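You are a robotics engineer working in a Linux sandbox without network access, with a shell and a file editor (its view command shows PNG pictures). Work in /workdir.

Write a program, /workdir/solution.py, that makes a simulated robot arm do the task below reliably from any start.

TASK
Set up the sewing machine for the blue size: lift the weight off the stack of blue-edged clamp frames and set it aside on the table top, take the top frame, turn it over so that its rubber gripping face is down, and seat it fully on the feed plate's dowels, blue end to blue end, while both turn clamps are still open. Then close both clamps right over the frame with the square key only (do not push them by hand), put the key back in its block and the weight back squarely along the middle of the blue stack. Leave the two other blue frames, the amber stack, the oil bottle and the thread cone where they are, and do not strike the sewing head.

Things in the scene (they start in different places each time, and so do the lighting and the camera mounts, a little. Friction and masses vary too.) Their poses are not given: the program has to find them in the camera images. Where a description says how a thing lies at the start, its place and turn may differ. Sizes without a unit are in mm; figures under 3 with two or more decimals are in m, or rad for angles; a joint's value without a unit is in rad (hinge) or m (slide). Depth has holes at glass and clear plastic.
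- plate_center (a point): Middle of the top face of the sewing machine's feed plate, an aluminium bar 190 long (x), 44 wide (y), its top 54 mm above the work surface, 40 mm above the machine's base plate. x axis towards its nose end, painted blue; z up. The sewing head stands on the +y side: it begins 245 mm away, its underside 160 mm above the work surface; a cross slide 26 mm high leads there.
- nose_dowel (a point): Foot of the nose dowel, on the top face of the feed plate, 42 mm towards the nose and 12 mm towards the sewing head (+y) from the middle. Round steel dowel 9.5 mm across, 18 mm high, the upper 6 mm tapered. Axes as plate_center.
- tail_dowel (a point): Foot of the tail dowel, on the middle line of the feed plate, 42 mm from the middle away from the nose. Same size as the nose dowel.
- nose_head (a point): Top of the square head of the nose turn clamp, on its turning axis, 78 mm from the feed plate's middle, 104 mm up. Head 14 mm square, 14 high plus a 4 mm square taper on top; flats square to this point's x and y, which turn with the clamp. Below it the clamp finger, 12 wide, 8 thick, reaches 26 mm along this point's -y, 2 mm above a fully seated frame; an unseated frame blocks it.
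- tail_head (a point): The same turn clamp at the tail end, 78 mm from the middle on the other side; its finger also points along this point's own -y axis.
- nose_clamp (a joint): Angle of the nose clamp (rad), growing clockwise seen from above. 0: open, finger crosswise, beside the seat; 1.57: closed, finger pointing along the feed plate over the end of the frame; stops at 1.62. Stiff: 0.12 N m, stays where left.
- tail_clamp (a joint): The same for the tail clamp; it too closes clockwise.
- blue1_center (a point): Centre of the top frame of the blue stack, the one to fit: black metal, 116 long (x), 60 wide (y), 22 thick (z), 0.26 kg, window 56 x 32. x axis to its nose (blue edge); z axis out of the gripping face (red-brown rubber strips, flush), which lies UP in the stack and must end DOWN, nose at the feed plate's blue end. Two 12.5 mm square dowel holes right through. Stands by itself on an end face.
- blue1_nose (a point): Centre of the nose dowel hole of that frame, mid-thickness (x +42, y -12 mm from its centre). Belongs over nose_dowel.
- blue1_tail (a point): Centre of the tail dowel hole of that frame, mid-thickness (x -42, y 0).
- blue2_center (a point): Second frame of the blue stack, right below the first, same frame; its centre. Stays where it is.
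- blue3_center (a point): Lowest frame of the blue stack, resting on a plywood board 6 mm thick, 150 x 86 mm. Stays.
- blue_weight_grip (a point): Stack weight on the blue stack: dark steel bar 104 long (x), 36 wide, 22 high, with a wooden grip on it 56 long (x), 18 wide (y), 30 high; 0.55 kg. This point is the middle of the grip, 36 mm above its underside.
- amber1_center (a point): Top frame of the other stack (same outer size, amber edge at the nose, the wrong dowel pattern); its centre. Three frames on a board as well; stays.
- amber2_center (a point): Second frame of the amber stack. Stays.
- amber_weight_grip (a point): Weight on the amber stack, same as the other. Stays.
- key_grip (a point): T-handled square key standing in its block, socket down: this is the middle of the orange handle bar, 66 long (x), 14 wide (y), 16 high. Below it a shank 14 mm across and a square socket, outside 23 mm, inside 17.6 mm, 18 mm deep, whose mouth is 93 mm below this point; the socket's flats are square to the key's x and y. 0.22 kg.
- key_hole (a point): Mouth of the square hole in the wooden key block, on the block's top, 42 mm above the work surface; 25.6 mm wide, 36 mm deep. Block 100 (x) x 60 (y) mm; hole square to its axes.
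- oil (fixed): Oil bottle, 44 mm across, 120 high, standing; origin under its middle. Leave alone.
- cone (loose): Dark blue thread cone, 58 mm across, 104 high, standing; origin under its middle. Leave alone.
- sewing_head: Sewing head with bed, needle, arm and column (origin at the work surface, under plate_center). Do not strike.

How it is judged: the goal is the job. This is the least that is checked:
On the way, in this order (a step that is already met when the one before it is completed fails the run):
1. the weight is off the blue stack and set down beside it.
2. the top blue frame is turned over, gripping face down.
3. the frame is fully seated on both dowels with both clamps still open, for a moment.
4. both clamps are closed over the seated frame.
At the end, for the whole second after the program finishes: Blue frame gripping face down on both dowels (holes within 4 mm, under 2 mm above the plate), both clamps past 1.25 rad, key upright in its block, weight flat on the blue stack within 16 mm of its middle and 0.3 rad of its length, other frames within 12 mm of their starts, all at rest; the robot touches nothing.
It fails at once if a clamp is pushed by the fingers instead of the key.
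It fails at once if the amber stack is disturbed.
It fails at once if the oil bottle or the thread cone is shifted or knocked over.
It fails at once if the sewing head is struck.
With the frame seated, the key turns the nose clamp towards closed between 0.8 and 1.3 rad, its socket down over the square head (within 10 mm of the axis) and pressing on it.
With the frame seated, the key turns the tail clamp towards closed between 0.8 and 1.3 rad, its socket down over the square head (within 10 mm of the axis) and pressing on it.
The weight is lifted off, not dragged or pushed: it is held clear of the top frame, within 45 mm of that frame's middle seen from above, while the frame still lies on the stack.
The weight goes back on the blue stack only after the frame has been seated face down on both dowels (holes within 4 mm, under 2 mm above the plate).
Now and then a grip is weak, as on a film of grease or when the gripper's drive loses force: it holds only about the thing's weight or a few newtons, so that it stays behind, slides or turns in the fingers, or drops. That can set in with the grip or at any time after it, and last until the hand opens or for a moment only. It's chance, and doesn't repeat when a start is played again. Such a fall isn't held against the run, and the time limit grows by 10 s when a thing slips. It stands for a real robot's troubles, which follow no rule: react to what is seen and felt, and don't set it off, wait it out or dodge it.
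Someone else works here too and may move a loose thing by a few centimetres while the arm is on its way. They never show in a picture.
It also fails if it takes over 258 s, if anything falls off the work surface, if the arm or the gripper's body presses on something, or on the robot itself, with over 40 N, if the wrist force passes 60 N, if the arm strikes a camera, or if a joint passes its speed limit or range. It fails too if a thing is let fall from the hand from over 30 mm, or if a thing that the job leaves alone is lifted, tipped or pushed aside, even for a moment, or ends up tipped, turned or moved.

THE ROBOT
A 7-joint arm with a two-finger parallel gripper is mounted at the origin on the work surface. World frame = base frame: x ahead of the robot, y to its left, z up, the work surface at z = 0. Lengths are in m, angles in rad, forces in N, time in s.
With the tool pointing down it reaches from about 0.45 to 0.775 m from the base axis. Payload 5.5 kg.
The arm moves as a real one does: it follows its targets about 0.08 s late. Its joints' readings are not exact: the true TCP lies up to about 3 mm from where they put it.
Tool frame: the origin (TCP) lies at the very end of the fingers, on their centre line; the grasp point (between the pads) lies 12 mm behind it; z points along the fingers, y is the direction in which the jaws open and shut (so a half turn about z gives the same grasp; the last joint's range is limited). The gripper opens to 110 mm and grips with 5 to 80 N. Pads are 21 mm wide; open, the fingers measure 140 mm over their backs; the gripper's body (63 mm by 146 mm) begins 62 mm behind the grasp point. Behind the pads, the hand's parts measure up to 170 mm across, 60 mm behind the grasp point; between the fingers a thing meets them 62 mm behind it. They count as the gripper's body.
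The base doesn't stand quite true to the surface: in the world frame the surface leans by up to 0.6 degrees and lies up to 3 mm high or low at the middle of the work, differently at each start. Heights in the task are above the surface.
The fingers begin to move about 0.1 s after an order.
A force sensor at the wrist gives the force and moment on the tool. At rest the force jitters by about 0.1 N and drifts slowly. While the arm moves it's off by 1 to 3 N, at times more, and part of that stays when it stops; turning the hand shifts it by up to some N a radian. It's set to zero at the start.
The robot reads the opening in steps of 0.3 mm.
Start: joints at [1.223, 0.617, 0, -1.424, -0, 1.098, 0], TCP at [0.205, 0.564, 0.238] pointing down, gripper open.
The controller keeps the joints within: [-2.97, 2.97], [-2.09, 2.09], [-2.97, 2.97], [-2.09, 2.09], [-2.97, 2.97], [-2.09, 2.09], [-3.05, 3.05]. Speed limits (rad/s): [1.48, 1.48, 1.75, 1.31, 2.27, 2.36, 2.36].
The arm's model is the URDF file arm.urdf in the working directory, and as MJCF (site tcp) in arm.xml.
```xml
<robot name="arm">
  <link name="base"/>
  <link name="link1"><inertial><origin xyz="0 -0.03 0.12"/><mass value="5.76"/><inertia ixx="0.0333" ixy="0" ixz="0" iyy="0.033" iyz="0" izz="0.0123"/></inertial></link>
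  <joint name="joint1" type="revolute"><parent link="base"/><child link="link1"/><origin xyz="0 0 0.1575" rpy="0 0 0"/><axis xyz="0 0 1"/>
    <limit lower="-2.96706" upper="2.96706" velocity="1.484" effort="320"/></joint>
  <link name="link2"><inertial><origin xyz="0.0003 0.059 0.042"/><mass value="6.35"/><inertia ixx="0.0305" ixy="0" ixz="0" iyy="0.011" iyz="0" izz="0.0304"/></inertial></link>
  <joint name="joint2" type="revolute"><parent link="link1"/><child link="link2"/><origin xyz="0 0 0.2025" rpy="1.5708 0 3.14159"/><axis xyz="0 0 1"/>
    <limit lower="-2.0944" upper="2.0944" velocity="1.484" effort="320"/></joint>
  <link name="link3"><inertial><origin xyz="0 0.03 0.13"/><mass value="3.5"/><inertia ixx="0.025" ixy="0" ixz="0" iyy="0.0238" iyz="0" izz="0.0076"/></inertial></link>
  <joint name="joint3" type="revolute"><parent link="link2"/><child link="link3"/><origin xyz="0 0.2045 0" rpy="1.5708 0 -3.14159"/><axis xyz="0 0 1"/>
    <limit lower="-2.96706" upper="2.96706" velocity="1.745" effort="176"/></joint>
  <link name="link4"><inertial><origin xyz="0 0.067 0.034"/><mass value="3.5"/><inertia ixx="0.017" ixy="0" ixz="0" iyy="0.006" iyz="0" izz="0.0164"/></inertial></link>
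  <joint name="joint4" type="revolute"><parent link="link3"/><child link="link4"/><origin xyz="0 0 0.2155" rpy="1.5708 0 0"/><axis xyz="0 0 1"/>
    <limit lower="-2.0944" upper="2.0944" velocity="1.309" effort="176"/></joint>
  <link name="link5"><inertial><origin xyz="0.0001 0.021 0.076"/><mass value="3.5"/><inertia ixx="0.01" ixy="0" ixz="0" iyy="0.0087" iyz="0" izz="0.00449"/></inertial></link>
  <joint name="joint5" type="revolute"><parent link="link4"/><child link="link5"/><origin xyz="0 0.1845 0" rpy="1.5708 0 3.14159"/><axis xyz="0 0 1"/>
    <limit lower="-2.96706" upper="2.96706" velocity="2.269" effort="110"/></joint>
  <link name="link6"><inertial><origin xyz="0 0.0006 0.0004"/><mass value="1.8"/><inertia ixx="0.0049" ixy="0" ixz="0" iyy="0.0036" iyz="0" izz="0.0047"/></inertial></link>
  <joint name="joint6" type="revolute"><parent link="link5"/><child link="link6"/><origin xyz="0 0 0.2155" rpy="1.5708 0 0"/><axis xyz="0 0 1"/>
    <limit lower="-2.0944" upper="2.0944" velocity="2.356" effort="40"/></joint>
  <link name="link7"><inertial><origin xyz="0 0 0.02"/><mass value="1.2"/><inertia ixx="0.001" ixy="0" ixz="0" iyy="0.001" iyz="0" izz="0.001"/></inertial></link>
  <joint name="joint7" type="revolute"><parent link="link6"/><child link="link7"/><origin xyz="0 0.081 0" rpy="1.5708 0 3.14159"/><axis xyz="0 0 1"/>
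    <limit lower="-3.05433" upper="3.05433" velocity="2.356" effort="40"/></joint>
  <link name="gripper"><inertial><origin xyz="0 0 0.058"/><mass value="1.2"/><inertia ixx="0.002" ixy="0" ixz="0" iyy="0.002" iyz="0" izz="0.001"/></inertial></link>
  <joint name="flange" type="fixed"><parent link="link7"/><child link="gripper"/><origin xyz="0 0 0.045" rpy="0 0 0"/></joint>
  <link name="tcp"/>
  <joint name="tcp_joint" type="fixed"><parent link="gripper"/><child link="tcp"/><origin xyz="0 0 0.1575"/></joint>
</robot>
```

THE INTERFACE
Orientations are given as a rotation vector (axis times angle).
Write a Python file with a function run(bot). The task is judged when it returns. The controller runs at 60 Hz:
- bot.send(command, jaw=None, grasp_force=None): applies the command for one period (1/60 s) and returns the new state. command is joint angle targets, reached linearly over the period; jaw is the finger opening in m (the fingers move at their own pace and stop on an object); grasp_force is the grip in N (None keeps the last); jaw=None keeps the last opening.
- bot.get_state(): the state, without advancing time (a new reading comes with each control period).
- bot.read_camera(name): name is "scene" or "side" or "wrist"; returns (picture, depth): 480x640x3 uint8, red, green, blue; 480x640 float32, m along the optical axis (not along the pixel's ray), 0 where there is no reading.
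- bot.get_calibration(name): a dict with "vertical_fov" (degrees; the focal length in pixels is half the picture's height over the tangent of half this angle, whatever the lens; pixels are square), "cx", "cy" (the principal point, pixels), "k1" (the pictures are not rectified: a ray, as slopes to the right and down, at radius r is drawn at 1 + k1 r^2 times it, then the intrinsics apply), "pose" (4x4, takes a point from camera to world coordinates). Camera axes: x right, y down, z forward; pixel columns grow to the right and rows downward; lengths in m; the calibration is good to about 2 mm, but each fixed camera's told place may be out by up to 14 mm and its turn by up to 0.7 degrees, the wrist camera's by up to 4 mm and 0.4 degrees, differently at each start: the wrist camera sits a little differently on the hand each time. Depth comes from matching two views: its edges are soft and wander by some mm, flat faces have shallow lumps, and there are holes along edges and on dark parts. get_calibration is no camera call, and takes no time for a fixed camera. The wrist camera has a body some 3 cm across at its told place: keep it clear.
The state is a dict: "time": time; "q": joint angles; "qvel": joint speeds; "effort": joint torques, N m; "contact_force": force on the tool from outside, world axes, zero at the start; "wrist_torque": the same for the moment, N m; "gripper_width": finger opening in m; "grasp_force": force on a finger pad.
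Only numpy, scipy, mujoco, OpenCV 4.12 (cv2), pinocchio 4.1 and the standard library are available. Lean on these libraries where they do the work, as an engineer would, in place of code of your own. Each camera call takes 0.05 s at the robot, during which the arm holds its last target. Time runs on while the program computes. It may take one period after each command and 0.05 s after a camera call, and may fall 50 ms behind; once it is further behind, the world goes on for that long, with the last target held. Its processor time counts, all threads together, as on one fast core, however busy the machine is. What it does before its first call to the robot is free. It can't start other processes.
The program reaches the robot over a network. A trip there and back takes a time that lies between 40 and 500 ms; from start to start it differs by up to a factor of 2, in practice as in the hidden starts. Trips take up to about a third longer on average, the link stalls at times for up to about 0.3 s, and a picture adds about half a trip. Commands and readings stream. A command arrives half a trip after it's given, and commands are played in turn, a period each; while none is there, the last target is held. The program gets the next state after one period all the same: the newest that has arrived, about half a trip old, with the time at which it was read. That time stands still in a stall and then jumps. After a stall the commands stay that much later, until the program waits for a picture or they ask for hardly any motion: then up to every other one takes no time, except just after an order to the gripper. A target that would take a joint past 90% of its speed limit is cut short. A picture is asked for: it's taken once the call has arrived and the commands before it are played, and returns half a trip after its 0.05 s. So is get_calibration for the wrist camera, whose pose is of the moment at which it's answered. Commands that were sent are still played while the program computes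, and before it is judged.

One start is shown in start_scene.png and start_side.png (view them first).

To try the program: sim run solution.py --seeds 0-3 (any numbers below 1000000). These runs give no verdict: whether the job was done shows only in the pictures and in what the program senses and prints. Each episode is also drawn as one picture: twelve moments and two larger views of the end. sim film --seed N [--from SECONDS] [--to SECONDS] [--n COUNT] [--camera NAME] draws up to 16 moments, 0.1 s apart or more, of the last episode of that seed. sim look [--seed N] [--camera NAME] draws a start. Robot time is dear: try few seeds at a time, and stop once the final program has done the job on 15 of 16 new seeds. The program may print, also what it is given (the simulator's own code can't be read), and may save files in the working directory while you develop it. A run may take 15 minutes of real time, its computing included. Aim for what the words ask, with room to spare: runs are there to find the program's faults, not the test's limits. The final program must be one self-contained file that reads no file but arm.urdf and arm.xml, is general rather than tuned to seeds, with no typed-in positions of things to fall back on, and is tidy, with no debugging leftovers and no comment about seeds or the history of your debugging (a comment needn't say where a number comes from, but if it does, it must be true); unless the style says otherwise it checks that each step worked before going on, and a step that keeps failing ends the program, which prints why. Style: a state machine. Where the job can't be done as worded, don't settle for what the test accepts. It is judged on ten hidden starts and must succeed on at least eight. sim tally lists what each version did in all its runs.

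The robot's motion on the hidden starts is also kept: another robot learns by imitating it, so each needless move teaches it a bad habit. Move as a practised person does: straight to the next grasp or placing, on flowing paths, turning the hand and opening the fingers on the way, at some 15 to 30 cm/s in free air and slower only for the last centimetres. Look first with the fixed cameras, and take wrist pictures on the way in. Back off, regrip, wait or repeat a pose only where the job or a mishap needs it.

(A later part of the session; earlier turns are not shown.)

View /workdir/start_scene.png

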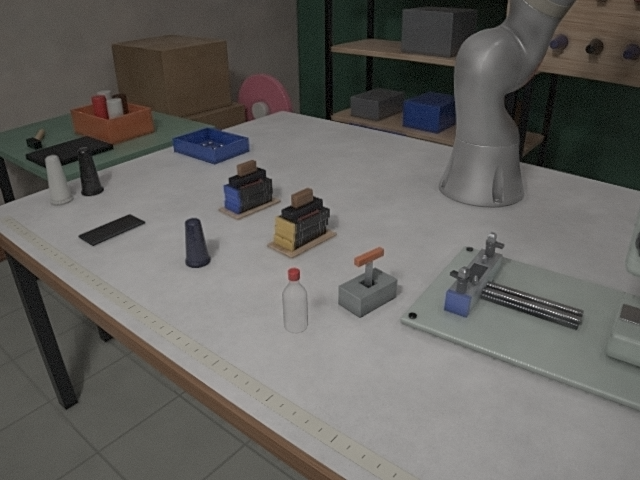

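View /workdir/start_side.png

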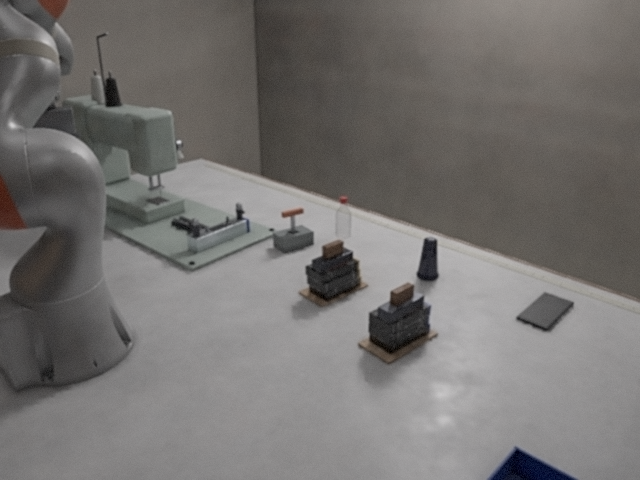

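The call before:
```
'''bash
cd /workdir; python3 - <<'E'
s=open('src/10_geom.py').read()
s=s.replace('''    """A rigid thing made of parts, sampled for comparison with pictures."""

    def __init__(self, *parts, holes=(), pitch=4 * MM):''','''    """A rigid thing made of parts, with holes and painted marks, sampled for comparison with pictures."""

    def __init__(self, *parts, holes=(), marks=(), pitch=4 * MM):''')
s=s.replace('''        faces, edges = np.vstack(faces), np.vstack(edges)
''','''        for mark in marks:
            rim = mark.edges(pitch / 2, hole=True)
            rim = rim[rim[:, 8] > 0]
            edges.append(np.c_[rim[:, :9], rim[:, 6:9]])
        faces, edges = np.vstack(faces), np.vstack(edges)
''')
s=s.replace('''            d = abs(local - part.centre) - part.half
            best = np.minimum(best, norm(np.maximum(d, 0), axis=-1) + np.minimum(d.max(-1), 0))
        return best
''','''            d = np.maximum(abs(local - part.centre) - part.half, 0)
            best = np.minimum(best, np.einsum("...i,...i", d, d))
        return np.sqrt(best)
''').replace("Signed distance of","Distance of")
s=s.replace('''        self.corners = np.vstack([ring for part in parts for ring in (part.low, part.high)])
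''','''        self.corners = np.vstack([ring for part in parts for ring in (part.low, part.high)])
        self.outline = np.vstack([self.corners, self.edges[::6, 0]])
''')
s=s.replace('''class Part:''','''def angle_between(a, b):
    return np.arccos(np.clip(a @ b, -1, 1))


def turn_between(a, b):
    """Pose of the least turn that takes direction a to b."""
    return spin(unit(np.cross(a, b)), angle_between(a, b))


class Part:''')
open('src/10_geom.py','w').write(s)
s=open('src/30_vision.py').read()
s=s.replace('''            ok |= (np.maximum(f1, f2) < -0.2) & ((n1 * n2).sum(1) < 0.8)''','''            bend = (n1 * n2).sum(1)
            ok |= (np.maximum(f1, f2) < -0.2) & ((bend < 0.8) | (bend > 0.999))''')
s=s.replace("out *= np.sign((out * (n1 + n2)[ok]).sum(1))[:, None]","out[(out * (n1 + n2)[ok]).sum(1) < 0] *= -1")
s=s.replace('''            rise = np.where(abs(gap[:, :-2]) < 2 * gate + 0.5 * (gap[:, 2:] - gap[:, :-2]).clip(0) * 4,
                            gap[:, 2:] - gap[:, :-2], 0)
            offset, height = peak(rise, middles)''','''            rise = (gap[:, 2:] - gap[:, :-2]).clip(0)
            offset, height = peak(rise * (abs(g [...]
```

        self.shapes[name] = Shape(Part(length, width, 0, self.height(points).max() / MM), pitch=0.05)
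        self.at[name] = self.on_surface(np.array(centre), angle * DEG)

    def distance(self, points, skip=(), only=None):
        """Distance of points from the nearest thing."""
        best = np.full(points.shape[:-1], np.inf)
        middle = points.reshape(-1, 3).mean(0)
        reach = norm(points - middle, axis=-1).max() + 0.06
        for name in only or self.at:
            shape, T = self.shapes[name], self.at[name]
            if name not in skip and shape.distance(T, middle) < reach:
                best = np.minimum(best, shape.distance(T, points))
        return best

    def unexplained(self, points, margin, skip=()):
        """The points above the surface that belong to no known thing."""
        points = points[(self.height(points) > 0.6 * margin) & (self.height(points) < 0.14)]
        return points[self.distance(points, skip) > margin] if len(points) else points

    def survey(self, view):
        """Finds everything roughly in a fixed camera's view; False if something is missing."""
        def in_reach(step):
            points, colours = view.cloud(step)
            radius = np.hypot(points[:, 0], points[:, 1])
            near = (radius > 0.25) & (radius < 0.92) & (points[:, 0] > 0.1) & (points[:, 2] < 0.2)
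            return points[near], colours[near]

        plane = fit_plane(in_reach(3)[0], (40, 15, 6, 4))
        if plane is None:
            return False
        level = turn_between(unit(np.r_[-plane[:2], 1]), Z)
        eye = view.camera[:3, 3]
        view.camera = pose(eye - Z * (eye[:2] @ plane[:2] + plane[2]), level[:3, :3] @ view.camera[:3, :3])
        points, colours = in_reach(1)
        white = np.median(colours[abs(points[:, 2]) < 4 * MM][::20], axis=0)
        raised = points[:, 2] > 10 * MM
        points, colours = points[raised], colours[raised] * white.mean() / white
        z = points[:, 2]

        def settle(shape, T):
            return view.fit(shape, T, (10, 10, 1, 0.1, 0.1, 8), gates=(12, 10, 8, 6))

        handles = blobs(points[is_reddish(colours) & (z > 0.088) & (z < 0.135)], 8 * MM, 25)[:6]
        seeds = [self.on_surface(handle[:, :2].mean(0)) for handle in handles]
        turns = np.arange(-90, 90, 9) * DEG
        keys = [view.match(KEY_AND_BLOCK, T, 15 * MM, turns) for T in seeds]
        stacks = [view.match(STACK, T, 15 * MM, turns) for T in seeds]
        order = [k for k in np.argsort([-s for _, s in stacks]) if stacks[k][1] > max(SEEN, keys[k][1])][:2]
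        keys = [key for k, key in enumerate(keys) if k not in order and key[1] > SEEN]
        if len(order) < 2 or not keys:
            return False

        def painted(T, test):
            return points[(z > 0.014) & (z < 0.072) & test(colours) & (STACK.distance(T, points) < 10 * MM)]

        amber, blue = sorted((settle(STACK, stacks[k][0]) for k in order),
                             key=lambda T: len(painted(T, is_blue)) - len(painted(T, is_amber)))
        if len(painted(blue, is_blue)) + len(painted(amber, is_amber)) < 20:
            return False
        if apply(inv(blue), painted(blue, is_blue))[:, 0].sum() < 0:
            blue = blue @ spin(Z, PI)

        paint = points[is_blue(colours) & (z > 0.02) & (z < 0.06) & (STACK.distance(blue, points) > 0.02)]
        plates = [view.match(PLATE, self.on_surface(nose[:, :2].mean(0), yaw) @ pose((-0.09, 0, 0.054)), 0.01, [0])
                  for nose in blobs(paint, 8 * MM, 15)[:3] for yaw in np.arange(0, 360, 5) * DEG]
        plate, support = max(plates, key=lambda found: found[1], default=(None, 0))
        if support < SEEN:
            return False

        block = settle(KEY_AND_BLOCK, max(keys, key=lambda found: found[1])[0])
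        self.at.update(amber=amber, pile=blue @ pose(50 * MM * Z), frame=blue @ pose(61 * MM * Z),
                       weight=blue @ pose(72 * MM * Z), block=block, key=block @ KEY_IN_BLOCK)
        self.set_plate(settle(PLATE, plate))
        for blob in blobs(self.unexplained(points, 20 * MM), 8 * MM, 40, crowd=4):
            self.add_clutter(blob)
        return True

    def update_surface(self, view):
        plane = fit_plane(view.cloud(4)[0], (8, 4, 2, 1.5))
        if plane is not None and norm(plane[:2]) < 1.2 * DEG:
            self.plane = plane

    def locate(self, view, name, reach=45 * MM, turn=30 * DEG, tilt=1.0):
        """Measures a thing near its believed pose, if it is in sight there."""
        shape = self.shapes[name]
        T, _ = view.match(shape, self.at[name], reach, np.linspace(-turn, turn, 2 * round(turn / DEG / 6) + 1))
        T = view.fit(shape, T, (8, 8, 6, tilt, tilt, 8))
        if view.support(shape, T) < SEEN:
            return False
        if name == "plate":
            self.set_plate(T)
        else:
            self.at[name] = T
        return True

    def locate_clamp(self, view, name, reach):
        """Measures a clamp's angle and, within reach, the place of its head."""
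        opened = self.at[name] @ spin(Z, self.clamp_angle(name))
        T, _ = view.match(CLAMP, opened @ spin(Z, -0.8), reach, np.arange(-0.9, 0.91, 0.1), 2 * MM, 3 * MM)
        slack = max(reach / MM / 2, 0.3)
        T = view.fit(CLAMP, T, (slack, slack, 2, 0.05, 0.05, 8), gates=(4, 3, 2, 2, 1.5, 1.5))
        finger = apply(inv(view.camera) @ T, CLAMP.points[(CLAMP.points[:, 1] < -16 * MM) & (CLAMP.normals[:, 2] > 0.9)])
        if view.evidence(finger, 3 * MM)[0] < 0.25:
            return False
        self.at[name] = T
        return True

    def orient_frame(self, view):
        """Tells the frame's nose and gripping face by their colours."""
        x, y, z = FRAME.points.T
        nose, tail = x > 53 * MM, x < -53 * MM
        strips = (abs(x) < 30 * MM) & (abs(y) > 18 * MM) & (abs(y) < 26 * MM) & (abs(z) > 10.5 * MM)

        def vote(where, test, expected):
            colours = view.colours(FRAME, self.at["frame"], where)
            return 0 if len(colours) < 12 else 1 if test(colours).mean() > expected else -1

        if vote(nose, is_blue, 0.25) < vote(tail, is_blue, 0.25):
            self.at["frame"] = self.at["frame"] @ spin(Z, PI)
        if vote(strips & (z > 0), is_reddish, 0.2) < vote(strips & (z < 0), is_reddish, 0.2):
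            self.at["frame"] = self.at["frame"] @ spin(X, PI)

    def search(self, view, name):
        """Looks for a thing that has fallen, in whatever way it lies."""
        shape, best = self.shapes[name], (0.9, None)
        for blob in blobs(self.unexplained(view.cloud(2)[0], 6 * MM, skip=[name]), 5 * MM, 60, crowd=2)[:3]:
            centre = np.array(cv2.minAreaRect(blob[:, :2].astype(np.float32))[0])
            middle = blob.mean(0)
            slope = np.linalg.lstsq(blob[:, :2] - middle[:2], blob[:, 2] - middle[2], rcond=None)[0]
            leans = [pose()] + [turn_between(Z, unit(np.r_[-slope, 1]))] * int(norm(slope) > 0.1)
            for rest, lean in product(RESTS[name], leans):
                guesses = []
                for yaw in np.arange(0, 360, 12) * DEG:
                    T = lean @ spin(Z, yaw) @ rest
                    corners = apply(T, shape.corners)
                    low, high = corners.min(0), corners.max(0)
                    T[:3, 3] = np.r_[centre - (low + high)[:2] / 2, np.percentile(blob[:, 2], 98) - high[2]]
                    guesses.append(view.match(shape, T, 15 * MM, [0]))
                T = max(guesses, key=lambda found: found[1])[0]
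                T = view.fit(shape, T, (10, 10, 10, 15, 15, 15), gates=(10, 8, 8, 6, 4, 3, 2, 2))
                score = view.support(shape, T) + (shape.distance(T, blob) < 3 * MM).mean()
                if score > best[0] and self.height(apply(T, shape.corners)).min() > -4 * MM:
                    best = score, T
        if best[1] is not None:
            self.at[name] = best[1]
        return best[1] is not None


E
cat > src/50_arm.py <<'E'
# ---------------------------------------------------------------- the arm

class Setback(Exception):
    """A step did not work; it may be tried again."""


class Bump(Setback):
    """The hand or its load ran into something."""


class Lost(Setback):
    """A thing is not in the hand, or not where it was."""


class Arm:
    """Kinematics, and the playing of paths. A path is a list of (joint angles, seconds to get there)."""

    LIMITS = np.array([2.9, 2.04, 1.0, 2.06, 2.9, 2.04, 2.98])
    SPEEDS = 0.72 * np.array([1.48, 1.48, 1.75, 1.31, 2.27, 2.36, 2.36])

    def __init__(self, bot):
        self.model = mujoco.MjModel.from_xml_path("arm.xml")
        self.data = mujoco.MjData(self.model)
        self.bot = bot
        self.state = bot.get_state()
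        self.q = np.array(self.state["q"])
        self.opening = self.state["gripper_width"]
        self.least_width = 0.0
        self.forces = deque([self.state["contact_force"]] * 30, maxlen=30)

    def fk(self, q):
        self.data.qpos[:] = q
        mujoco.mj_kinematics(self.model, self.data)
        return pose(self.data.site_xpos[0], self.data.site_xmat[0].reshape(3, 3))

    @property
    def tool(self):
        return self.fk(self.q)

    def ik(self, T, seed, last_limit=2.93):
        """Joint angles near the seed; the elbow swivels only to keep the last joint off its limit."""
        q, J = np.array(seed), np.zeros((6, 7))
        for _ in range(30):
            now = self.fk(q)
            error = np.r_[T[:3, 3] - now[:3, 3], cv2.Rodrigues(T[:3, :3] @ now[:3, :3].T)[0].ravel()]
            if abs(error).max() < 2e-5:
                return q if np.all(abs(q[:6]) < self.LIMITS[:6]) and q[3] < -0.25 else None
            mujoco.mj_comPos(self.model, self.data)
            mujoco.mj_jacSite(self.model, self.data, J[:3], J[3:], 0)
            for locked in (2, 6):
                free = J * (np.arange(7) != locked)
                step = free.T @ np.linalg.solve(free @ free.T + 1e-5 * np.eye(6), error)
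                if abs(q[6]) < last_limit or step[6] * q[6] < 0:
                    break
            q += step * min(1, 0.4 / abs(step).max())
            q[6] = np.clip(q[6], -last_limit, last_limit)
        return None

    def solve(self, T, near):
        """The elbow-up posture for T that is soonest reached from another, or None."""
        wrist = T[:3, 3] - 0.2835 * T[:3, 2]
        if not 0.42 < norm(wrist - 0.36 * Z) < 0.812:
            return None
        swing = heading(wrist)
        jaws = turn_between(T[:3, 2], -Z)[:3, :3] @ T[:3, 1]
        q = self.ik(T, [swing, 0.8, 0, -1.4, 0, 1.0, wrap(swing + PI / 2 - heading(jaws))], last_limit=np.inf)
        if q is None:
            return None
        q[6] = wrap(q[6])
        if abs(q[6]) < 2.8:
            return q
        found = [self.ik(T, np.r_[q[:6], end], last_limit=2.8) for end in (2.8, -2.8)]
        return min((q for q in found if q is not None), default=None,
                   key=lambda q: self.effort(near, q) + 3 * abs(q[2]))

    def effort(self, a, b):
        """About how many seconds lie between two postures."""
        return norm((a - b) / self.SPEEDS)

    def poses(self, a, b, bow=0 * Z):
        """Postures and tool poses from a to b: the tool turns as the joints do, and moves in a line or bow."""
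        start, end = self.fk(a)[:3, 3], self.fk(b)[:3, 3]
        count = int(max((norm(end - start) + 2 * norm(bow)) / 0.02, abs(b - a).max() / 0.12)) + 2
        shares = np.linspace(0, 1, count + 1)[:, None]
        seeds = a + shares * (b - a)
        tools = np.array([self.fk(q) for q in seeds])
        tools[:, :3, 3] = start + shares * (end - start) + np.sin(PI * shares) * bow
        return seeds, tools

    def follow(self, seeds, tools, speed):
        """Path through the poses, or None if it is out of reach."""
        path, last = [], seeds[0]
        for k in range(1, len(seeds)):
            seed = last + seeds[k] - seeds[k - 1]
            seed[2] = seeds[k, 2]
            q = self.ik(tools[k], seed, self.LIMITS[6])
            if q is None or abs(q - last).max() > 0.5:
                return None
            path.append((q, max(norm(tools[k, :3, 3] - tools[k - 1, :3, 3]) / speed,
                                (abs(q - last) / self.SPEEDS).max(), 1e-4)))
            last = q
        return path

    def line(self, start, T, speed):
        """Straight path from a posture to a tool pose nearby."""
        end = self.ik(T, start)
        path = None if end is None else self.follow(*self.poses(start, end), speed)
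        if path is None:
            raise Setback("a pose is out of reach")
        return path

    def send(self, q, jaw=None, grip=None):
        if jaw is not None:
            self.opening = jaw
        self.q, self.state = q, self.bot.send(q, jaw=jaw, grasp_force=grip)
        self.forces.append(self.state["contact_force"])

    def force_jump(self):
        """Change of force over the last half second, which leaves out the sensor's slow errors."""
        forces = np.array(self.forces)
        return norm(forces[-2:].mean(0) - forces[:8].mean(0))

    def play(self, path, orders=(), watch=None, blend=0.4):
        """Plays a path with its corners rounded over `blend` seconds.

        orders: (step of the path, opening, grip) for the gripper, given once that step is passed;
        watch: called every period, stops the arm by returning True, or raises.
        """
        times = np.cumsum([0] + [seconds for _, seconds in path])
        knots = np.array([self.q] + [q for q, _ in path])
        window = windows.hann(int(blend * RATE) | 1)
        lead = len(window) // 2
        clock = np.arange(1 - lead, times[-1] * RATE + lead) / RATE
        targets = np.array([np.interp(clock, times, joint) for joint in knots.T]).T
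        targets = ndimage.convolve1d(targets, window / window.sum(), axis=0, mode="nearest")
        orders = sorted(orders, key=lambda order: order[0])
        for k, (now, q) in enumerate(zip(clock, targets)):
            due = orders and now >= times[orders[0][0]]
            self.send(q, *(orders.pop(0)[1:] if due else ()))
            if self.state["gripper_width"] < self.least_width:
                self.brake(targets[k:])
                raise Lost("it slipped out of the fingers")
            if self.force_jump() > CRASH:
                raise Bump("something is in the way")
            if watch and watch():
                return

    def brake(self, targets, periods=14):
        """Comes to rest along the targets."""
        steps = np.arange(len(targets))
        for step in np.cumsum(np.linspace(1, 0, periods)):
            self.send(np.array([np.interp(step, steps, joint) for joint in targets.T]))

    def wait(self, done, seconds):
        """Holds still until done() or for that long; tells which."""
        for _ in range(int(seconds * RATE)):
            self.send(self.q)
            if done():
                return True
        return False


E
cat > src/60_job.py <<'E'
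# ---------------------------------------------------------------- the job

class State(Enum):
    SURVEY = auto()
    TAKE_WEIGHT = auto()
    PARK_WEIGHT = auto()
    TAKE_FRAME = auto()
    STAND_FRAME = auto()
    SEAT_FRAME = auto()
    TAKE_KEY = auto()
    CLOSE_CLAMP = auto()
    RETURN_KEY = auto()
    RESTORE_WEIGHT = auto()
    FIND_AGAIN = auto()
    DONE = auto()


TAKE = dict(weight=State.TAKE_WEIGHT, frame=State.TAKE_FRAME, key=State.TAKE_KEY)


class Robot:
    """Skills: looking, travelling clear of things, picking and placing."""

    def __init__(self, bot):
        self.bot, self.arm, self.world = bot, Arm(bot), World()
        calibration = bot.get_calibration("wrist")
        self.lens, self.mount = Lens(calibration), inv(self.arm.tool) @ calibration["pose"]
        self.subject = None     # name of the thing being handled
        self.held = None        # its pose in the tool frame, while it is in the hand
        self.grasp = None
        self.exit = []          # tool poses by which to leave before going anywhere else

    # -- seeing

    def calibrate_mount(self):
        """Corrects the wrist camera's place by where it sees the fingers."""
        view = View(*self.bot.read_camera("wrist"), self.lens, self.mount)
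        hand = visible_hand(self.arm.state["gripper_width"])
        seen = view.fit(hand, pose(), (4, 4, 4, 0.4, 0.4, 0.4), pivot=self.mount[:3, 3])
        if view.support(hand, seen) < SEEN:
            raise Setback("the wrist camera does not show the fingers")
        self.mount = inv(seen) @ self.mount

    def look(self):
        self.arm.wait(lambda: False, 0.05)
        view = View(*self.bot.read_camera("wrist"), self.lens, self.arm.tool @ self.mount)
        self.world.update_surface(view)
        if self.held is not None:
            self.measure_held(view)
        return view

    def measure_held(self, view):
        """Measures how the thing sits in the fingers, in which it can slide and turn about the jaw axis."""
        shape, tool = SHAPES[self.subject], self.arm.tool
        jaws = abs(self.held[1, :3])
        slack = np.r_[8 - 7.5 * jaws, 0.3 + 10 * jaws]
        T = view.fit(shape, tool @ self.held, slack)
        if view.support(shape, T) < 0.75 * view.expected_support(shape, T):
            pads = pose(-12 * MM * Z)
            guesses = [shifted(tool @ pads @ spin(Y, turn) @ inv(pads) @ self.held, -sag * Z)
                       for turn in np.arange(-90, 91, 6) * DEG for sag in np.arange(-12, 25, 4) * MM]
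            other = view.fit(shape, max(guesses, key=lambda guess: view.support(shape, guess)), slack)
            T = max(T, other, key=lambda guess: view.support(shape, guess))
        if view.support(shape, T) < SEEN / 2:
            raise Setback(f"the {self.subject} cannot be made out in the hand")
        self.held, self.world.at[self.subject] = inv(tool) @ T, T

    # -- travelling

    def clearance(self, tools, openings, load=None, skip=()):
        """Least distance from the hand, the wrist and a load's points to anything, for each tool pose."""
        fingers = [(FINGER + opening / 2 * Y) * (1, side, 1) for opening in openings for side in (1, -1)]
        points = np.vstack([HAND_BODY, *fingers] + ([] if load is None else [load]))
        balls = np.array([[*self.mount[:3, 3], 0.024], [0, 0, -0.19, 0.055], [0, 0, -0.2835, 0.085]])
        radii = np.r_[np.zeros(len(points)), balls[:, 3]]
        points = np.vstack([points, balls[:, :3]]) @ tools[:, :3, :3].transpose(0, 2, 1) + tools[:, None, :3, 3]
        return (np.minimum(self.world.distance(points, skip), self.world.height(points)) - radii).min(1)

    def reach(self, T, opening, skip, margin=1 * MM, near=None):
        """A posture for a tool pose at which the hand is clear of things, or None."""
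        if T[2, 2] > -np.cos(74 * DEG) or self.clearance(T[None], [opening], skip=skip)[0] < margin:
            return None
        return self.arm.solve(T, self.arm.q if near is None else near)

    def route(self, start, goal, opening):
        """The straightest path between two postures that keeps clear, and its load off what must stay."""
        load = None if self.held is None else apply(self.held, SHAPES[self.subject].outline)
        skip = [] if self.held is None else [self.subject]
        openings = {self.arm.opening, opening} if self.held is None else [self.grasp.width]
        outward = unit((self.arm.fk(start) + self.arm.fk(goal))[:3, 3] * (1, 1, 0))
        bows = sorted((up * Z + out * outward for up in (0, 0.02, 0.045, 0.08, 0.13)
                       for out in (0, 0.03, -0.03, 0.07, -0.07, 0.12)), key=norm)
        for wary, bow in product((True, False) if load is not None else (False,), bows):
            seeds, tools = self.arm.poses(start, goal, bow)
            stretch = norm(tools[:, :3, 3] - 0.2835 * tools[:, :3, 2] - 0.36 * Z, axis=1)
            if stretch.min() < 0.42 or stretch.max() > 0.812:
                continue
            if wary:
                below = (tools @ self.held)[:, :3, 3] * (1, 1, 0) + 0.02 * Z
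                if self.world.distance(below, only=["amber", *self.world.clutter]).min() < 0.04:
                    continue
            clear = self.clearance(tools, openings, load, skip)
            gone = np.cumsum(np.r_[0, norm(np.diff(tools[:, :3, 3], axis=0), axis=1)])
            needed = np.minimum(clear[0] + 0.1 * gone, clear[-1] + 0.1 * (gone[-1] - gone))
            if np.all(clear >= np.minimum(needed, CLEARANCE) - 2 * MM):
                path = self.arm.follow(seeds, tools, FAST)
                if path:
                    return path
        raise Setback("there is no free path")

    def leave(self):
        """The path out of the last grasp or placing, and the posture it ends in."""
        path, q = [], self.arm.q
        for T in self.exit:
            path += self.arm.line(q, T, NEAR)
            q = path[-1][0]
        return path, q

    def travel(self, T, opening=None, posture=None):
        """Leaves, and goes on to a tool pose, setting the fingers on the way."""
        path, start = self.leave()
        goal = self.arm.solve(T, start) if posture is None else self.arm.ik(T, posture)
        if goal is None:
            raise Setback("a pose is out of reach")
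        orders = [] if opening is None else [(len(path) + 1, opening, None)]
        path += self.route(start, goal, opening or self.arm.opening)
        self.exit = []
        self.arm.play(path, orders, blend=0.5)

    # -- picking

    def grasps(self, name, T=None, near=None, margin=1 * MM, final=False):
        """The grasps that are possible on a thing, best first, with their postures."""
        T = self.world.at[name] if T is None else T
        near = self.arm.q if near is None else near
        for rank in sorted({g.rank for g in GRASPS[name]}):
            found = [(g, self.reach(T @ g.tool, g.width + PLAY, [name], margin, near))
                     for g in GRASPS[name] if g.rank == rank and g.final >= final]
            yield from sorted(((g, q) for g, q in found if q is not None),
                              key=lambda option: self.arm.effort(near, option[1]))

    def pick(self, name, choose, also=()):
        """Takes a thing with the grasp that choose() gives, measuring it, and others, on the way in."""
        arm, world = self.arm, self.world
        self.subject = name
        for _ in range(3):
            self.grasp, posture = choose()
            expected = world.at[name] @ self.grasp.tool
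            opening = self.grasp.width + PLAY
            self.travel(expected @ pose(-HOVER * Z), opening, posture)
            view = self.look()
            for other in also:
                world.locate(view, other)
            if not world.locate(view, name, tilt=3.0):
                raise Lost("it is not where it was")
            if name == "frame":
                world.orient_frame(view)
            T = world.at[name] @ self.grasp.tool
            if (norm((T - expected)[:3, 3]) < 0.05 and norm((T - expected)[:3, :3]) < 0.7
                    and arm.ik(T, arm.q) is not None and self.reach(T, opening, [name], 0.5 * MM) is not None):
                break
        else:
            raise Setback(f"the {name} cannot be reached")
        path = arm.line(arm.q, T @ pose(-38 * MM * Z), NEAR)
        path += arm.line(path[-1][0], T, 0.8 * NEAR)
        self.exit = [T @ pose(-HOVER * Z)]
        arm.play(path)
        arm.send(arm.q, max(self.grasp.width - 12 * MM, 0), FIRM)
        arm.wait(lambda: arm.state["grasp_force"] > 0.6 * FIRM, 0.9)
        if abs(arm.state["gripper_width"] - self.grasp.width) > 3 * MM:
            self.release()
            raise Setback(f"the fingers did not close on the {name}")
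        self.held = inv(self.grasp.tool)
        arm.least_width = self.grasp.width - 4 * MM
        self.exit = [shifted(T, (62 if name == "key" else 35) * MM * Z)]

    # -- placing

    def carrying(self, T):
        """Tool pose that has the held thing at T."""
        return T @ inv(self.held)

    def handiest(self, goals):
        """Of several equally good poses for the held thing, the one that is soonest reached, or None."""
        found = [(T, self.reach(self.carrying(T), self.grasp.width + PLAY, [self.subject])) for T in goals]
        return min(((T, q) for T, q in found if q is not None), default=(None,),
                   key=lambda option: self.arm.effort(self.arm.q, option[1]))[0]

    def carry(self, T, above, aside=0.0):
        """Brings the held thing above T and looks; it stays aside along the jaws, so as not to hide the place."""
        tool = self.carrying(T)
        jaws = unit(tool[:3, 1] * (1, 1, 0))
        side = np.copysign(aside, jaws @ (self.arm.tool - tool)[:3, 3])
        posture = self.arm.solve(tool, self.arm.q)
        if posture is None:
            raise Setback("a pose is out of reach")
        self.travel(shifted(tool, above * Z + side * jaws), posture=posture)
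        return self.look()

    def lower(self, T, entry):
        """Lowers the held thing to T in a light grip, slowly over the entry; backs off if it meets anything."""
        arm, tool = self.arm, self.carrying(T)
        above = tool.copy()
        above[:3, 3] += entry * unit(np.r_[-self.world.plane[:2], 1])
        posture = arm.ik(above, arm.q)
        if posture is None:
            raise Setback("a pose is out of reach")
        path = [(q, 1.5 * seconds) for q, seconds in self.route(arm.q, posture, arm.opening)]
        orders = [(len(path) - 1, None, LIGHT)]
        path += arm.line(posture, tool, SLOW)

        def watch():
            if arm.force_jump() > BUMP and arm.fk(arm.state["q"])[2, 3] > tool[2, 3] + 4 * MM:
                raise Bump(f"the {self.subject} met something on its way down")

        try:
            arm.play(path, orders, watch)
        except Bump:
            self.back_off(shifted(above, 5 * MM * Z))
            raise
        self.world.at[self.subject] = T

    def back_off(self, T):
        for q, _ in self.arm.line(self.arm.q, shifted(self.arm.tool, 2 * MM * Z), NEAR):
            self.arm.send(q)
        self.arm.forces.extend([self.arm.state["contact_force"]] * 30)
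        self.arm.play(self.arm.line(self.arm.q, T, NEAR), crash=np.inf)
        self.arm.send(self.arm.q, grip=FIRM)

    def release(self):
        arm, opening = self.arm, self.grasp.width + PLAY
        self.held, arm.least_width = None, 0.0
        arm.send(arm.q, opening)
        if not arm.wait(lambda: arm.state["gripper_width"] > opening - 0.7 * PLAY, 2.0):
            raise Setback("the fingers do not open")
        self.exit = [arm.tool @ pose(-45 * MM * Z)]

    def put_on_surface(self, xy, yaw, attitude):
        """Puts the held thing down on the work surface, if the place proves to be free."""
        world, name = self.world, self.subject
        T = world.resting(name, xy, yaw, attitude)
        view = self.carry(T, 40 * MM)
        points = world.unexplained(view.cloud(3)[0], 12 * MM)
        points = points[(world.height(points) < 30 * MM) & (SHAPES[name].distance(T, points) < 15 * MM)]
        for blob in blobs(points, 6 * MM, 40, crowd=3):
            world.add_clutter(blob)
            raise Setback("the place is not free")
        self.lower(shifted(world.resting(name, xy, yaw, attitude), 0.3 * MM * Z), 14 * MM)
        self.release()


class Job(Robot):
    """The state machine: one method for each state, which returns the next state."""

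    def __init__(self, bot):
        super().__init__(bot)
        self.open_clamps = ["tail", "nose"]
        self.stand = None       # planned place, yaw and attitude for putting the frame down

    def run(self):
        state, setbacks = State.SURVEY, Counter()
        while state is not State.DONE:
            try:
                state = getattr(self, state.name.lower())()
            except Setback as setback:
                setbacks[state] += 1
                print(f"{self.arm.state['time']:.1f} s, {state.name}: {setback}")
                if setbacks[state] > MAX_SETBACKS:
                    print(f"Giving up: {state.name} keeps failing.")
                    return
                if isinstance(setback, Lost):
                    state = State.FIND_AGAIN
                elif self.held is None and self.subject and state is not State.FIND_AGAIN:
                    state = TAKE[self.subject]
        print("The frame is seated and clamped; key and weight are back.")

    def survey(self):
        for camera in ("scene", "side"):
            calibration = self.bot.get_calibration(camera)
            if self.world.survey(View(*self.bot.read_camera(camera), Lens(calibration), calibration["pose"])):
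                self.calibrate_mount()
                return State.TAKE_WEIGHT
        raise Setback("the fixed cameras do not show all the things")

    def any_grasp(self, name):
        for option in self.grasps(name):
            return option
        raise Lost(f"the {name} lies where it cannot be grasped")

    # -- the weight

    def take_weight(self):
        first = bool(self.open_clamps)

        def choose():
            if not first:
                return self.any_grasp("weight")
            next_posture = next(self.grasps("frame", skip=["weight"]), (None, self.arm.q))[1]
            for option in self.grasps("weight", near=next_posture):
                return option
            return self.any_grasp("weight")

        self.pick("weight", choose, ["frame", "pile", "amber"] if first else ["pile"])
        return State.PARK_WEIGHT if first or not self.grasp.final else State.RESTORE_WEIGHT

    def park_weight(self):
        """Sets the weight down at the nearest free place beside the stack."""
        world = self.world
        pile = world.at["pile"][:3, 3]
        yaw = heading(world.at["weight"][:, 0])
        turns = [0] if self.grasp.final else np.arange(0, 360, 45) * DEG
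        for distance, bearing in product(np.arange(0.11, 0.3, 0.02), np.arange(0, 360, 15) * DEG):
            xy = pile[:2] + distance * np.array([np.cos(bearing), np.sin(bearing)])
            if not 0.48 < norm(xy) < 0.73:
                continue
            for turn in turns:
                T = world.on_surface(xy, yaw + turn)
                if (world.distance(apply(T, WEIGHT.outline), ["weight"]).min() > 45 * MM
                        and self.reach(self.carrying(T), 0.05, ["weight"], 18 * MM) is not None):
                    self.put_on_surface(xy, yaw + turn, pose())
                    return State.TAKE_FRAME if self.open_clamps else State.TAKE_WEIGHT
        raise Setback("there is no free place for the weight")

    def restore_weight(self):
        world = self.world

        def goal():
            T = self.handiest([world.at["pile"] @ spin(Z, turn) for turn in (0, PI)])
            if T is None:
                raise Setback("the stack cannot be reached")
            return T

        world.locate(self.carry(goal(), 35 * MM, 45 * MM), "pile")
        self.lower(shifted(goal(), 0.3 * MM * Z), 14 * MM)
        self.release()
        if not world.locate(self.look(), "weight", 10 * MM, 6 * DEG, tilt=5.0):
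            raise Lost("it is not on the stack")
        on_pile = inv(world.at["pile"]) @ world.at["weight"]
        if norm(on_pile[:3, 3]) > 7 * MM or abs(on_pile[0, 0]) < np.cos(0.12) or on_pile[2, 2] < np.cos(0.05):
            raise Setback("the weight does not lie squarely on the stack")
        self.arm.play(self.arm.line(self.arm.q, self.arm.tool @ pose(-0.08 * Z), 1.5 * NEAR))
        return State.DONE

    # -- the frame

    def seating_posture(self, tool_on_frame):
        return self.reach(self.world.at["plate"] @ SEAT @ tool_on_frame, 60 * MM + PLAY, ["frame"], 5 * MM)

    def plan_stand(self, tool_on_frame, width, posture):
        """Where and how to put the frame down so that it can be taken from its back and seated."""
        world = self.world
        here, plate = world.at["frame"][:2, 3], world.at["plate"][:2, 3]
        spots = np.array([r * np.array([np.cos(a), np.sin(a)])
                          for r in np.arange(0.32, 0.72, 0.02) for a in np.arange(-70, 30, 3) * DEG])
        spots = spots[world.distance(np.c_[spots, np.full(len(spots), 0.01)], ["frame"]) > 0.085]
        spots = spots[np.argsort(norm(spots - here, axis=1) + norm(spots - plate, axis=1))]
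        for attitude in (NOSE_UP, FACE_DOWN, inv(NOSE_UP)):
            if (attitude @ tool_on_frame)[2, 2] > -np.cos(74 * DEG):
                continue
            for xy in spots:
                options = []
                for yaw in heading(xy) + np.array([90, -90, 70, -70, 110, -110, 0, 180]) * DEG:
                    T = world.resting("frame", xy, yaw, attitude)
                    margin = CLEARANCE if attitude is not FACE_DOWN else 1 * MM
                    put = self.reach(T @ tool_on_frame, width + PLAY, ["frame"], margin, posture)
                    if put is None:
                        continue
                    for again, taken in self.grasps("frame", T, put, margin, final=True):
                        seated = self.seating_posture(again.tool)
                        if seated is not None:
                            efforts = map(self.arm.effort, (posture, put, taken), (put, taken, seated))
                            options.append((sum(efforts) + again.rank, yaw))
                            break
                if options:
                    return xy, min(options)[1], attitude
        return None

    def take_frame(self):
        def choose():
            self.stand = None
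            for option in self.grasps("frame", final=True):
                if self.seating_posture(option[0].tool) is not None:
                    return option
            for option, posture in self.grasps("frame"):
                self.stand = self.plan_stand(option.tool, option.width, posture)
                if self.stand:
                    return option, posture
            raise Lost("the frame lies where it cannot be grasped")

        self.pick("frame", choose)
        return State.STAND_FRAME if self.stand else State.SEAT_FRAME

    def stand_frame(self):
        plan, self.stand = self.stand or self.plan_stand(inv(self.held), self.grasp.width, self.arm.q), None
        if plan is None:
            raise Setback("there is no place to put the frame down")
        self.put_on_surface(*plan)
        return State.TAKE_FRAME

    def seat_frame(self):
        world = self.world
        if self.seating_posture(inv(self.held)) is None:
            return State.STAND_FRAME
        view = self.carry(world.at["plate"] @ SEAT, 62 * MM, 80 * MM)
        if not world.locate(view, "plate", 35 * MM, 6 * DEG, tilt=0.3):
            raise Setback("the feed plate is not in sight")
        if self.seating_posture(inv(self.held)) is None:
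            return State.STAND_FRAME
        self.lower(shifted(world.at["plate"] @ SEAT, 0.5 * MM * Z), 28 * MM)
        self.release()
        view = self.look()
        if not world.locate(view, "frame", 5 * MM, 0, tilt=8.0):
            raise Lost("it is not on the feed plate")
        off = apply(inv(world.at["plate"] @ SEAT) @ world.at["frame"], FRAME.corners) - FRAME.corners
        if abs(off[:, 2]).max() > 2.5 * MM or norm(off[:, :2], axis=1).max() > 6 * MM:
            raise Setback("the frame is not seated")
        return State.TAKE_KEY

    # -- the key

    def take_key(self):
        self.pick("key", lambda: self.any_grasp("key"), ["block"])
        return State.CLOSE_CLAMP if self.open_clamps and self.grasp.final else State.RETURN_KEY

    def turn_path(self, start, head, key, angle):
        """Path that turns the key clockwise about the head's axis, gently at the end."""
        path, steps = [], np.linspace(0, angle, int(abs(angle) / 0.15) + 2)
        for before, turned in zip(steps, steps[1:]):
            q = self.arm.ik(self.carrying(head @ spin(Z, -turned) @ inv(head) @ key), start, self.arm.LIMITS[6])
            if q is None:
                raise Setback("the turn is out of reach")
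            path.append((q, abs(turned - before) / (1.4 if abs(angle - before) > 0.3 else 0.6)))
            start = q
        return path

    def close_clamp(self):
        arm, world, name = self.arm, self.world, self.open_clamps[0]
        options = []
        for quarter in range(4):
            fit = KEY_ON_HEAD @ spin(Z, quarter * PI / 2)
            tool = self.carrying(world.at[name] @ fit)
            q = self.reach(tool, self.grasp.width, ["key"])
            finger_in_sight = world.at[name][:3, 1] @ tool[:3, 0] > -0.7
            if q is not None and finger_in_sight and q[6] + SHUT + KEY_PLAY < 2.8:
                options.append((arm.effort(arm.q, q), quarter, fit))
        if not options:
            return State.RETURN_KEY
        fit = min(options)[2]
        view = self.carry(world.at[name] @ fit, 40 * MM, 28 * MM)
        if not world.locate_clamp(view, name, 6 * MM):
            raise Setback(f"the {name} clamp is not in sight")
        head, angle = world.at[name], world.clamp_angle(name)
        if angle < SHUT_ENOUGH:
            key = shifted(head @ fit, -0.8 * MM * Z)
            self.lower(key, 28 * MM)
            turn = SHUT - angle + KEY_PLAY
            arm.play(self.turn_path(arm.q, head, key, turn), blend=0.3)
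            view = self.look()
            eased = head @ spin(Z, 0.2 - turn) @ fit
            self.exit = [self.carrying(shifted(eased, lift * MM * Z)) for lift in (1, 40)]
            arm.send(arm.q, grip=FIRM)
            if not world.locate_clamp(view, name, 0) or world.clamp_angle(name) < SHUT_ENOUGH:
                raise Setback(f"the {name} clamp is not shut")
        self.open_clamps.pop(0)
        return State.CLOSE_CLAMP if self.open_clamps else State.RETURN_KEY

    def return_key(self):
        world = self.world

        def goal():
            T = self.handiest([world.at["block"] @ KEY_IN_BLOCK @ spin(Z, k * PI / 2) for k in range(4)])
            if T is None:
                raise Setback("the key block cannot be reached")
            return T

        if not world.locate(self.carry(goal(), 60 * MM, 25 * MM), "block", tilt=0.3):
            raise Setback("the key block is not in sight")
        self.lower(shifted(goal(), 1 * MM * Z), 45 * MM)
        self.release()
        if not world.locate(self.look(), "key", 5 * MM, 0, tilt=5.0):
            raise Lost("it is not in its block")
        if norm((inv(world.at["block"] @ KEY_IN_BLOCK) @ world.at["key"])[:3, 3]) > 9 * MM:
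            raise Setback("the key is not down in its block")
        return State.TAKE_KEY if self.open_clamps else State.TAKE_WEIGHT

    # -- after a slip

    def find_again(self):
        """Finds the thing that has slipped or been moved: where it was, or else anywhere below the hand."""
        arm, world, name = self.arm, self.world, self.subject
        if self.held is not None:
            self.release()
            self.exit = []
        if not world.locate(self.look(), name, 15 * MM, 12 * DEG, tilt=8.0):
            raise Setback("todo")
        return TAKE[name]


def run(bot):
    Job(bot).run()
E
python3 - <<'E'
import re
p='/workdir/src/'
def sub(f,a,b):
    s=open(p+f).read(); assert a in s,(f,a); open(p+f,'w').write(s.replace(a,b))
sub('00_head.py','SEEN = 0.2 ','PLAY = 26 * MM                          # how much wider than a thing the fingers open\nSEEN = 0.2 ')
sub('50_arm.py','watch=None, blend=0.4)','watch=None, blend=0.4, crash=CRASH)')
sub('50_arm.py','self.force_jump() > CRASH','self.force_jump() > crash')
sub('60_job.py','margin=1 * MM, final=False):','margin=1 * MM, final=False, skip=()):')
sub('60_job.py','g.width + PLAY, [name], margin, near))','g.width + PLAY, [name, *skip], margin, near))')
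sub('60_job.py','view.support(shape, T) < 0.75 * view.expected_support(shape, T)','view.support(shape, T) < 0.3')
E
cat > dev/build.sh <<'E'
cd /workdir; cat src/[0-9]*.py > solution.py
E
cat > dev/rec.py <<'E'
# development wrapper: runs solution.py and records what it sees
import sys, pickle, os, time, traceback, numpy as np
sys.path.insert(0,'/workdir')
import solution as S
np.set_printoptions(precision=1,suppress=True,linewidth=170)
def six(T): return np.r_[T[:3,3]*1000,np.degrees(S.cv2.Rodrigues(np.ascontiguousarray(T[:3,:3]))[0].ravel())]
class Bot:
    def __init__(s,b): s.b=b; s.log=[]; s.pics=[]; s.notes=[]; s.job=None
    def send(s,q,jaw=None,grasp_force=None):
        st=s.b.send(q,jaw=jaw,grasp_force=grasp_force); s.log.append((np.array(q),jaw,grasp_force,st)); return st
    def get_state(s): return s.b.get_state()
    def get_calibration(s,n): return s.b.get_calibration(n)
    def read_camera(s,n):
        r=s.b.read_camera(n); j=s.job
        s.pics.append(dict(name=n,im=r[0],d=r[1],t=s.b.get_state()['time'],state=s.b.get_state(),cal=s.b.get_calibration(n) if n!='wrist' else None,
            q=j.arm.q.copy(),mount=j.mount.copy(),at=dict(j.world.at),held=j.held,subject=j.subject,i=len(s.log)))
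        return r
def make(bot,hook=None):
    b=Bot(bot); j=S.Job(b); b.job=j
    def note(*a): b.notes.append(f"{j.arm.state['time']:6.1f} "+' '.join(str(x) for x in a))
    def trace(o,n,f):
        g=getattr(o,n)
        def h(*a,**k):
            t=time.process_time(); pre=f(None,a,None,None) if f else None
            r=g(*a,**k)
            if f: f(pre,a,r,time.process_time()-t)
            return r
        setattr(o,n,h)
    for st in S.State:
        if st.name!='DONE': trace(j,st.name.lower(),lambda p,a,r,dt,st=st: note('==',st.name) if dt is None else None)
    def loc(p,a,r,dt):
        if dt is None: return j.world.at[a[1]]
        T=j.world.at[a[1]]; note('  locate',a[1],r,six(np.linalg.inv(p)@T),'sup %.2f'%a[0].support(j.world.shapes[a[1]],T),'%.0fms'%(dt*1e3),('ang %.2f'%j.world.clamp_angle(a[1]) if a[1] in('nose','tail') else ''))
        b.pics[-1].setdefault('fits',[]).append((a[1],T))
    for n in ('locate','locate_clamp','search'): trace(j.world,n,loc)
    def held(p,a,r,dt):
        if dt is None: return j.held
        note('  held',six(np.linalg.inv(p)@j.held),'sup %.2f'%a[0].support(S.SHAPES[j.subject],j.world.at[j.subject]),'%.0fms'%(dt*1e3)); b.pics[-1].setdefault('fits',[]).append((j.subject,j.world.at[j.subject]))
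    trace(j,'measure_held',held)
    for n in ('route','plan_stand'): trace(j,n,lambda p,a,r,dt,n=n: note('  ',n,'%.0fms'%(dt*1e3)) if dt and dt>.08 else None)
    def low(p,a,r,dt):
        if dt is None: return len(b.log)
        F=np.array([l[3]['contact_force'] for l in b.log[p:]]); F=F-F[max(0,len(F)-75)]; note('  lower dF max',abs(F[-60:]).max(0),'end',F[-1])
    trace(j,'lower',low)
    if hook: hook(j,b,note)
    err=None
    try: j.run()
    except BaseException as e:
        err=e
        if isinstance(e,Exception): note(traceback.format_exc()[-900:])
    tag=os.environ.get('X') or '%04d'%int(b.pics[0]['cal']['pose'][0,3]*1e6%1e4)
    print('tag',tag); open(f'/workdir/data/r_{tag}.txt','w').write('\n'.join(b.notes)+'\n')
    pickle.dump(dict(log=b.log,pics=b.pics,lens=(j.lens.focal,j.lens.centre,j.lens.k1),mount=j.mount),open(f'/workdir/data/r_{tag}.pkl','wb'))
    if err: raise err
def run(bot): make(bot)
E
bash dev/build.sh
cat > dev/off.py <<'E'
import sys,pickle,glob,time; sys.path.insert(0,'/workdir')
from solution import *
np.set_printoptions(precision=1,suppress=True,linewidth=170)
def six(T): return np.r_[T[:3,3]*1000,np.degrees(cv2.Rodrigues(np.ascontiguousarray(T[:3,:3]))[0].ravel())]
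def draw(v,items,k=2,crop=None):
    im=cv2.resize((255*(v.picture[...,::-1]/255.)**.8).astype(np.uint8),None,fx=k,fy=k,interpolation=cv2.INTER_CUBIC)
    for sh,T in items:
        C=inv(v.camera)@T; p=apply(C,sh.edges[:,0]); r=unit(p)
        f=np.minimum((r*(sh.edges[:,2]@C[:3,:3].T)).sum(1),(r*(sh.edges[:,3]@C[:3,:3].T)).sum(1))<0
        f&=v.lookup(v.nearest,p)>p[:,2]-.007
        for u in v.lens.project(p[f]): cv2.circle(im,tuple(np.rint((u+.5)*k-.5).astype(int)),1 if k>2 else 0,(0,255,0),-1)
    if crop: im=im[crop[1]*k:crop[3]*k,crop[0]*k:crop[2]*k]
    return im
E
cat > /tmp/a.py <<'E'
exec(open('/workdir/dev/off.py').read())
for f in sorted(glob.glob('data/s0_*')):
    D=pickle.load(open(f,'rb'))
    for n in('scene','side'):
        im,d,c=D[n]; w=World(); t=time.time(); v=View(im,d,Lens(c),c['pose']); ok=w.survey(v); print(f,n,ok,round(time.time()-t,2))
        if ok: print('   ',*[f"{k} {T[:2,3]*1e3} {heading(T[:,0])/DEG:.0f}"+(f" {w.shapes[k].parts[0].half*2e3}" if k in w.clutter else f" s{v.support(w.shapes[k],T,.006):.2f}") for k,T in w.at.items() if k in('pile','amber','block','plate',*w.clutter)],sep=' | ')
E
OMP_NUM_THREADS=1 python3 /tmp/a.py
```

```text
data/s0_0_1331.pkl scene True 0.5
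    | amber [ 538.4 -228.4] -5 s0.49 | pile [ 466.5 -394.5] -1 s0.30 | block [688.4  42.4] -17 s0.71 | plate [574.5 205.1] 6 s0.57 | clutter 0 [ 729.1 -298.5] 71 [ 55.   69.1 104.9] | clutter 1 [ 266.9 -786.3] 71 [ 87.5 194.1  49.1] | clutter 2 [815.8  10.1] 48 [ 55.   55.  122.1] | clutter 3 [ 182.8 -865.1] 2 [55.  81.4 41.7]
data/s0_0_1331.pkl side False 0.17
data/s0_1_1334.pkl scene False 0.23
data/s0_1_1334.pkl side False 0.24
data/s0_2_1335.pkl scene True 0.54
    | amber [ 581.7 -164.1] 13 s0.51 | pile [ 471.1 -420.7] -21 s0.43 | block [614.6 -10.7] 24 s0.53 | plate [457.6 211. ] 1 s0.51 | clutter 0 [ 696.7 -295.6] 51 [ 80.1  57.3 106. ] | clutter 1 [ 268.5 -784.1] 64 [ 90.4 189.6  45.8] | clutter 2 [725.3  93.5] 29 [ 55.   55.  120.2] | clutter 3 [ 175.4 -882.5] 90 [55.  55.  41.7]
data/s0_2_1335.pkl side False 0.28
data/s0_3_1330.pkl scene True 0.58
    | amber [ 618.7 -155.6] -31 s0.51 | pile [ 457.8 -376.4] 12 s0.23 | block [652.3  27.7] -19 s0.70 | plate [583.5 221.7] -6 s0.54 | clutter 0 [ 739.2 -309.8] 40 [ 55.   63.7 105.6] | clutter 1 [ 252.5 -789.8] 68 [ 83.  198.6  48.8] | clutter 2 [791.8   7.1] 44 [ 55.   55.  119.8] | clutter 3 [ 164.4 -873.3] 88 [73.8 55.  44.2]
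data/s0_3_1330.pkl side False 0.25
data/s0_4_1913.pkl scene True 0.41
    | amber [ 504.6 -357.5] 11 s0.35 | pile [ 550.2 -189.6] -10 s0.45 | block [703.4  50.2] -19 s0.77 | plate [590.4 236.3] -2 s0.59 | clutter 0 [ 731.3 -266.1] 51 [ 62.9  57.1 105.2] | clutter 1 [ 278.2 -787.6] 68 [ 80.9 178.6  50.9] | clutter 2 [794.9  -1.7] 56 [ 55.   55.  120.9] | clutter 3 [ 191.2 -874.2] 1 [55.  62.9 42.1]
data/s0_4_1913.pkl side False 0.19
data/s0_5_1914.pkl scene False 0.2
data/s0_5_1914.pkl side False 0.17
data/s0_6_1910.pkl scene False 0.19
data/s0_6_1910.pkl side False 0.17
data/s0_7_1919.pkl scene True 0.39
    | amber [ 545.7 -190.5] -18 s0.47 | pile [ 483.9 -374.3] 6 s0.39 | block [697.5 -17.9] -2 s0.72 | plate [534.1 221. ] -4 s0.64 | clutter 0 [ 745.4 -278.5] 64 [ 67.9  65.6 104.8] | clutter 1 [ 263.4 -781.5] 58 [ 92.5 195.9  45.9] | clutter 2 [731.9  81.1] 34 [ 55.   55.  121.9] | clutter 3 [ 160.7 -863.5] 1 [55.  95.  44.9]
data/s0_7_1919.pkl side False 0.13
```

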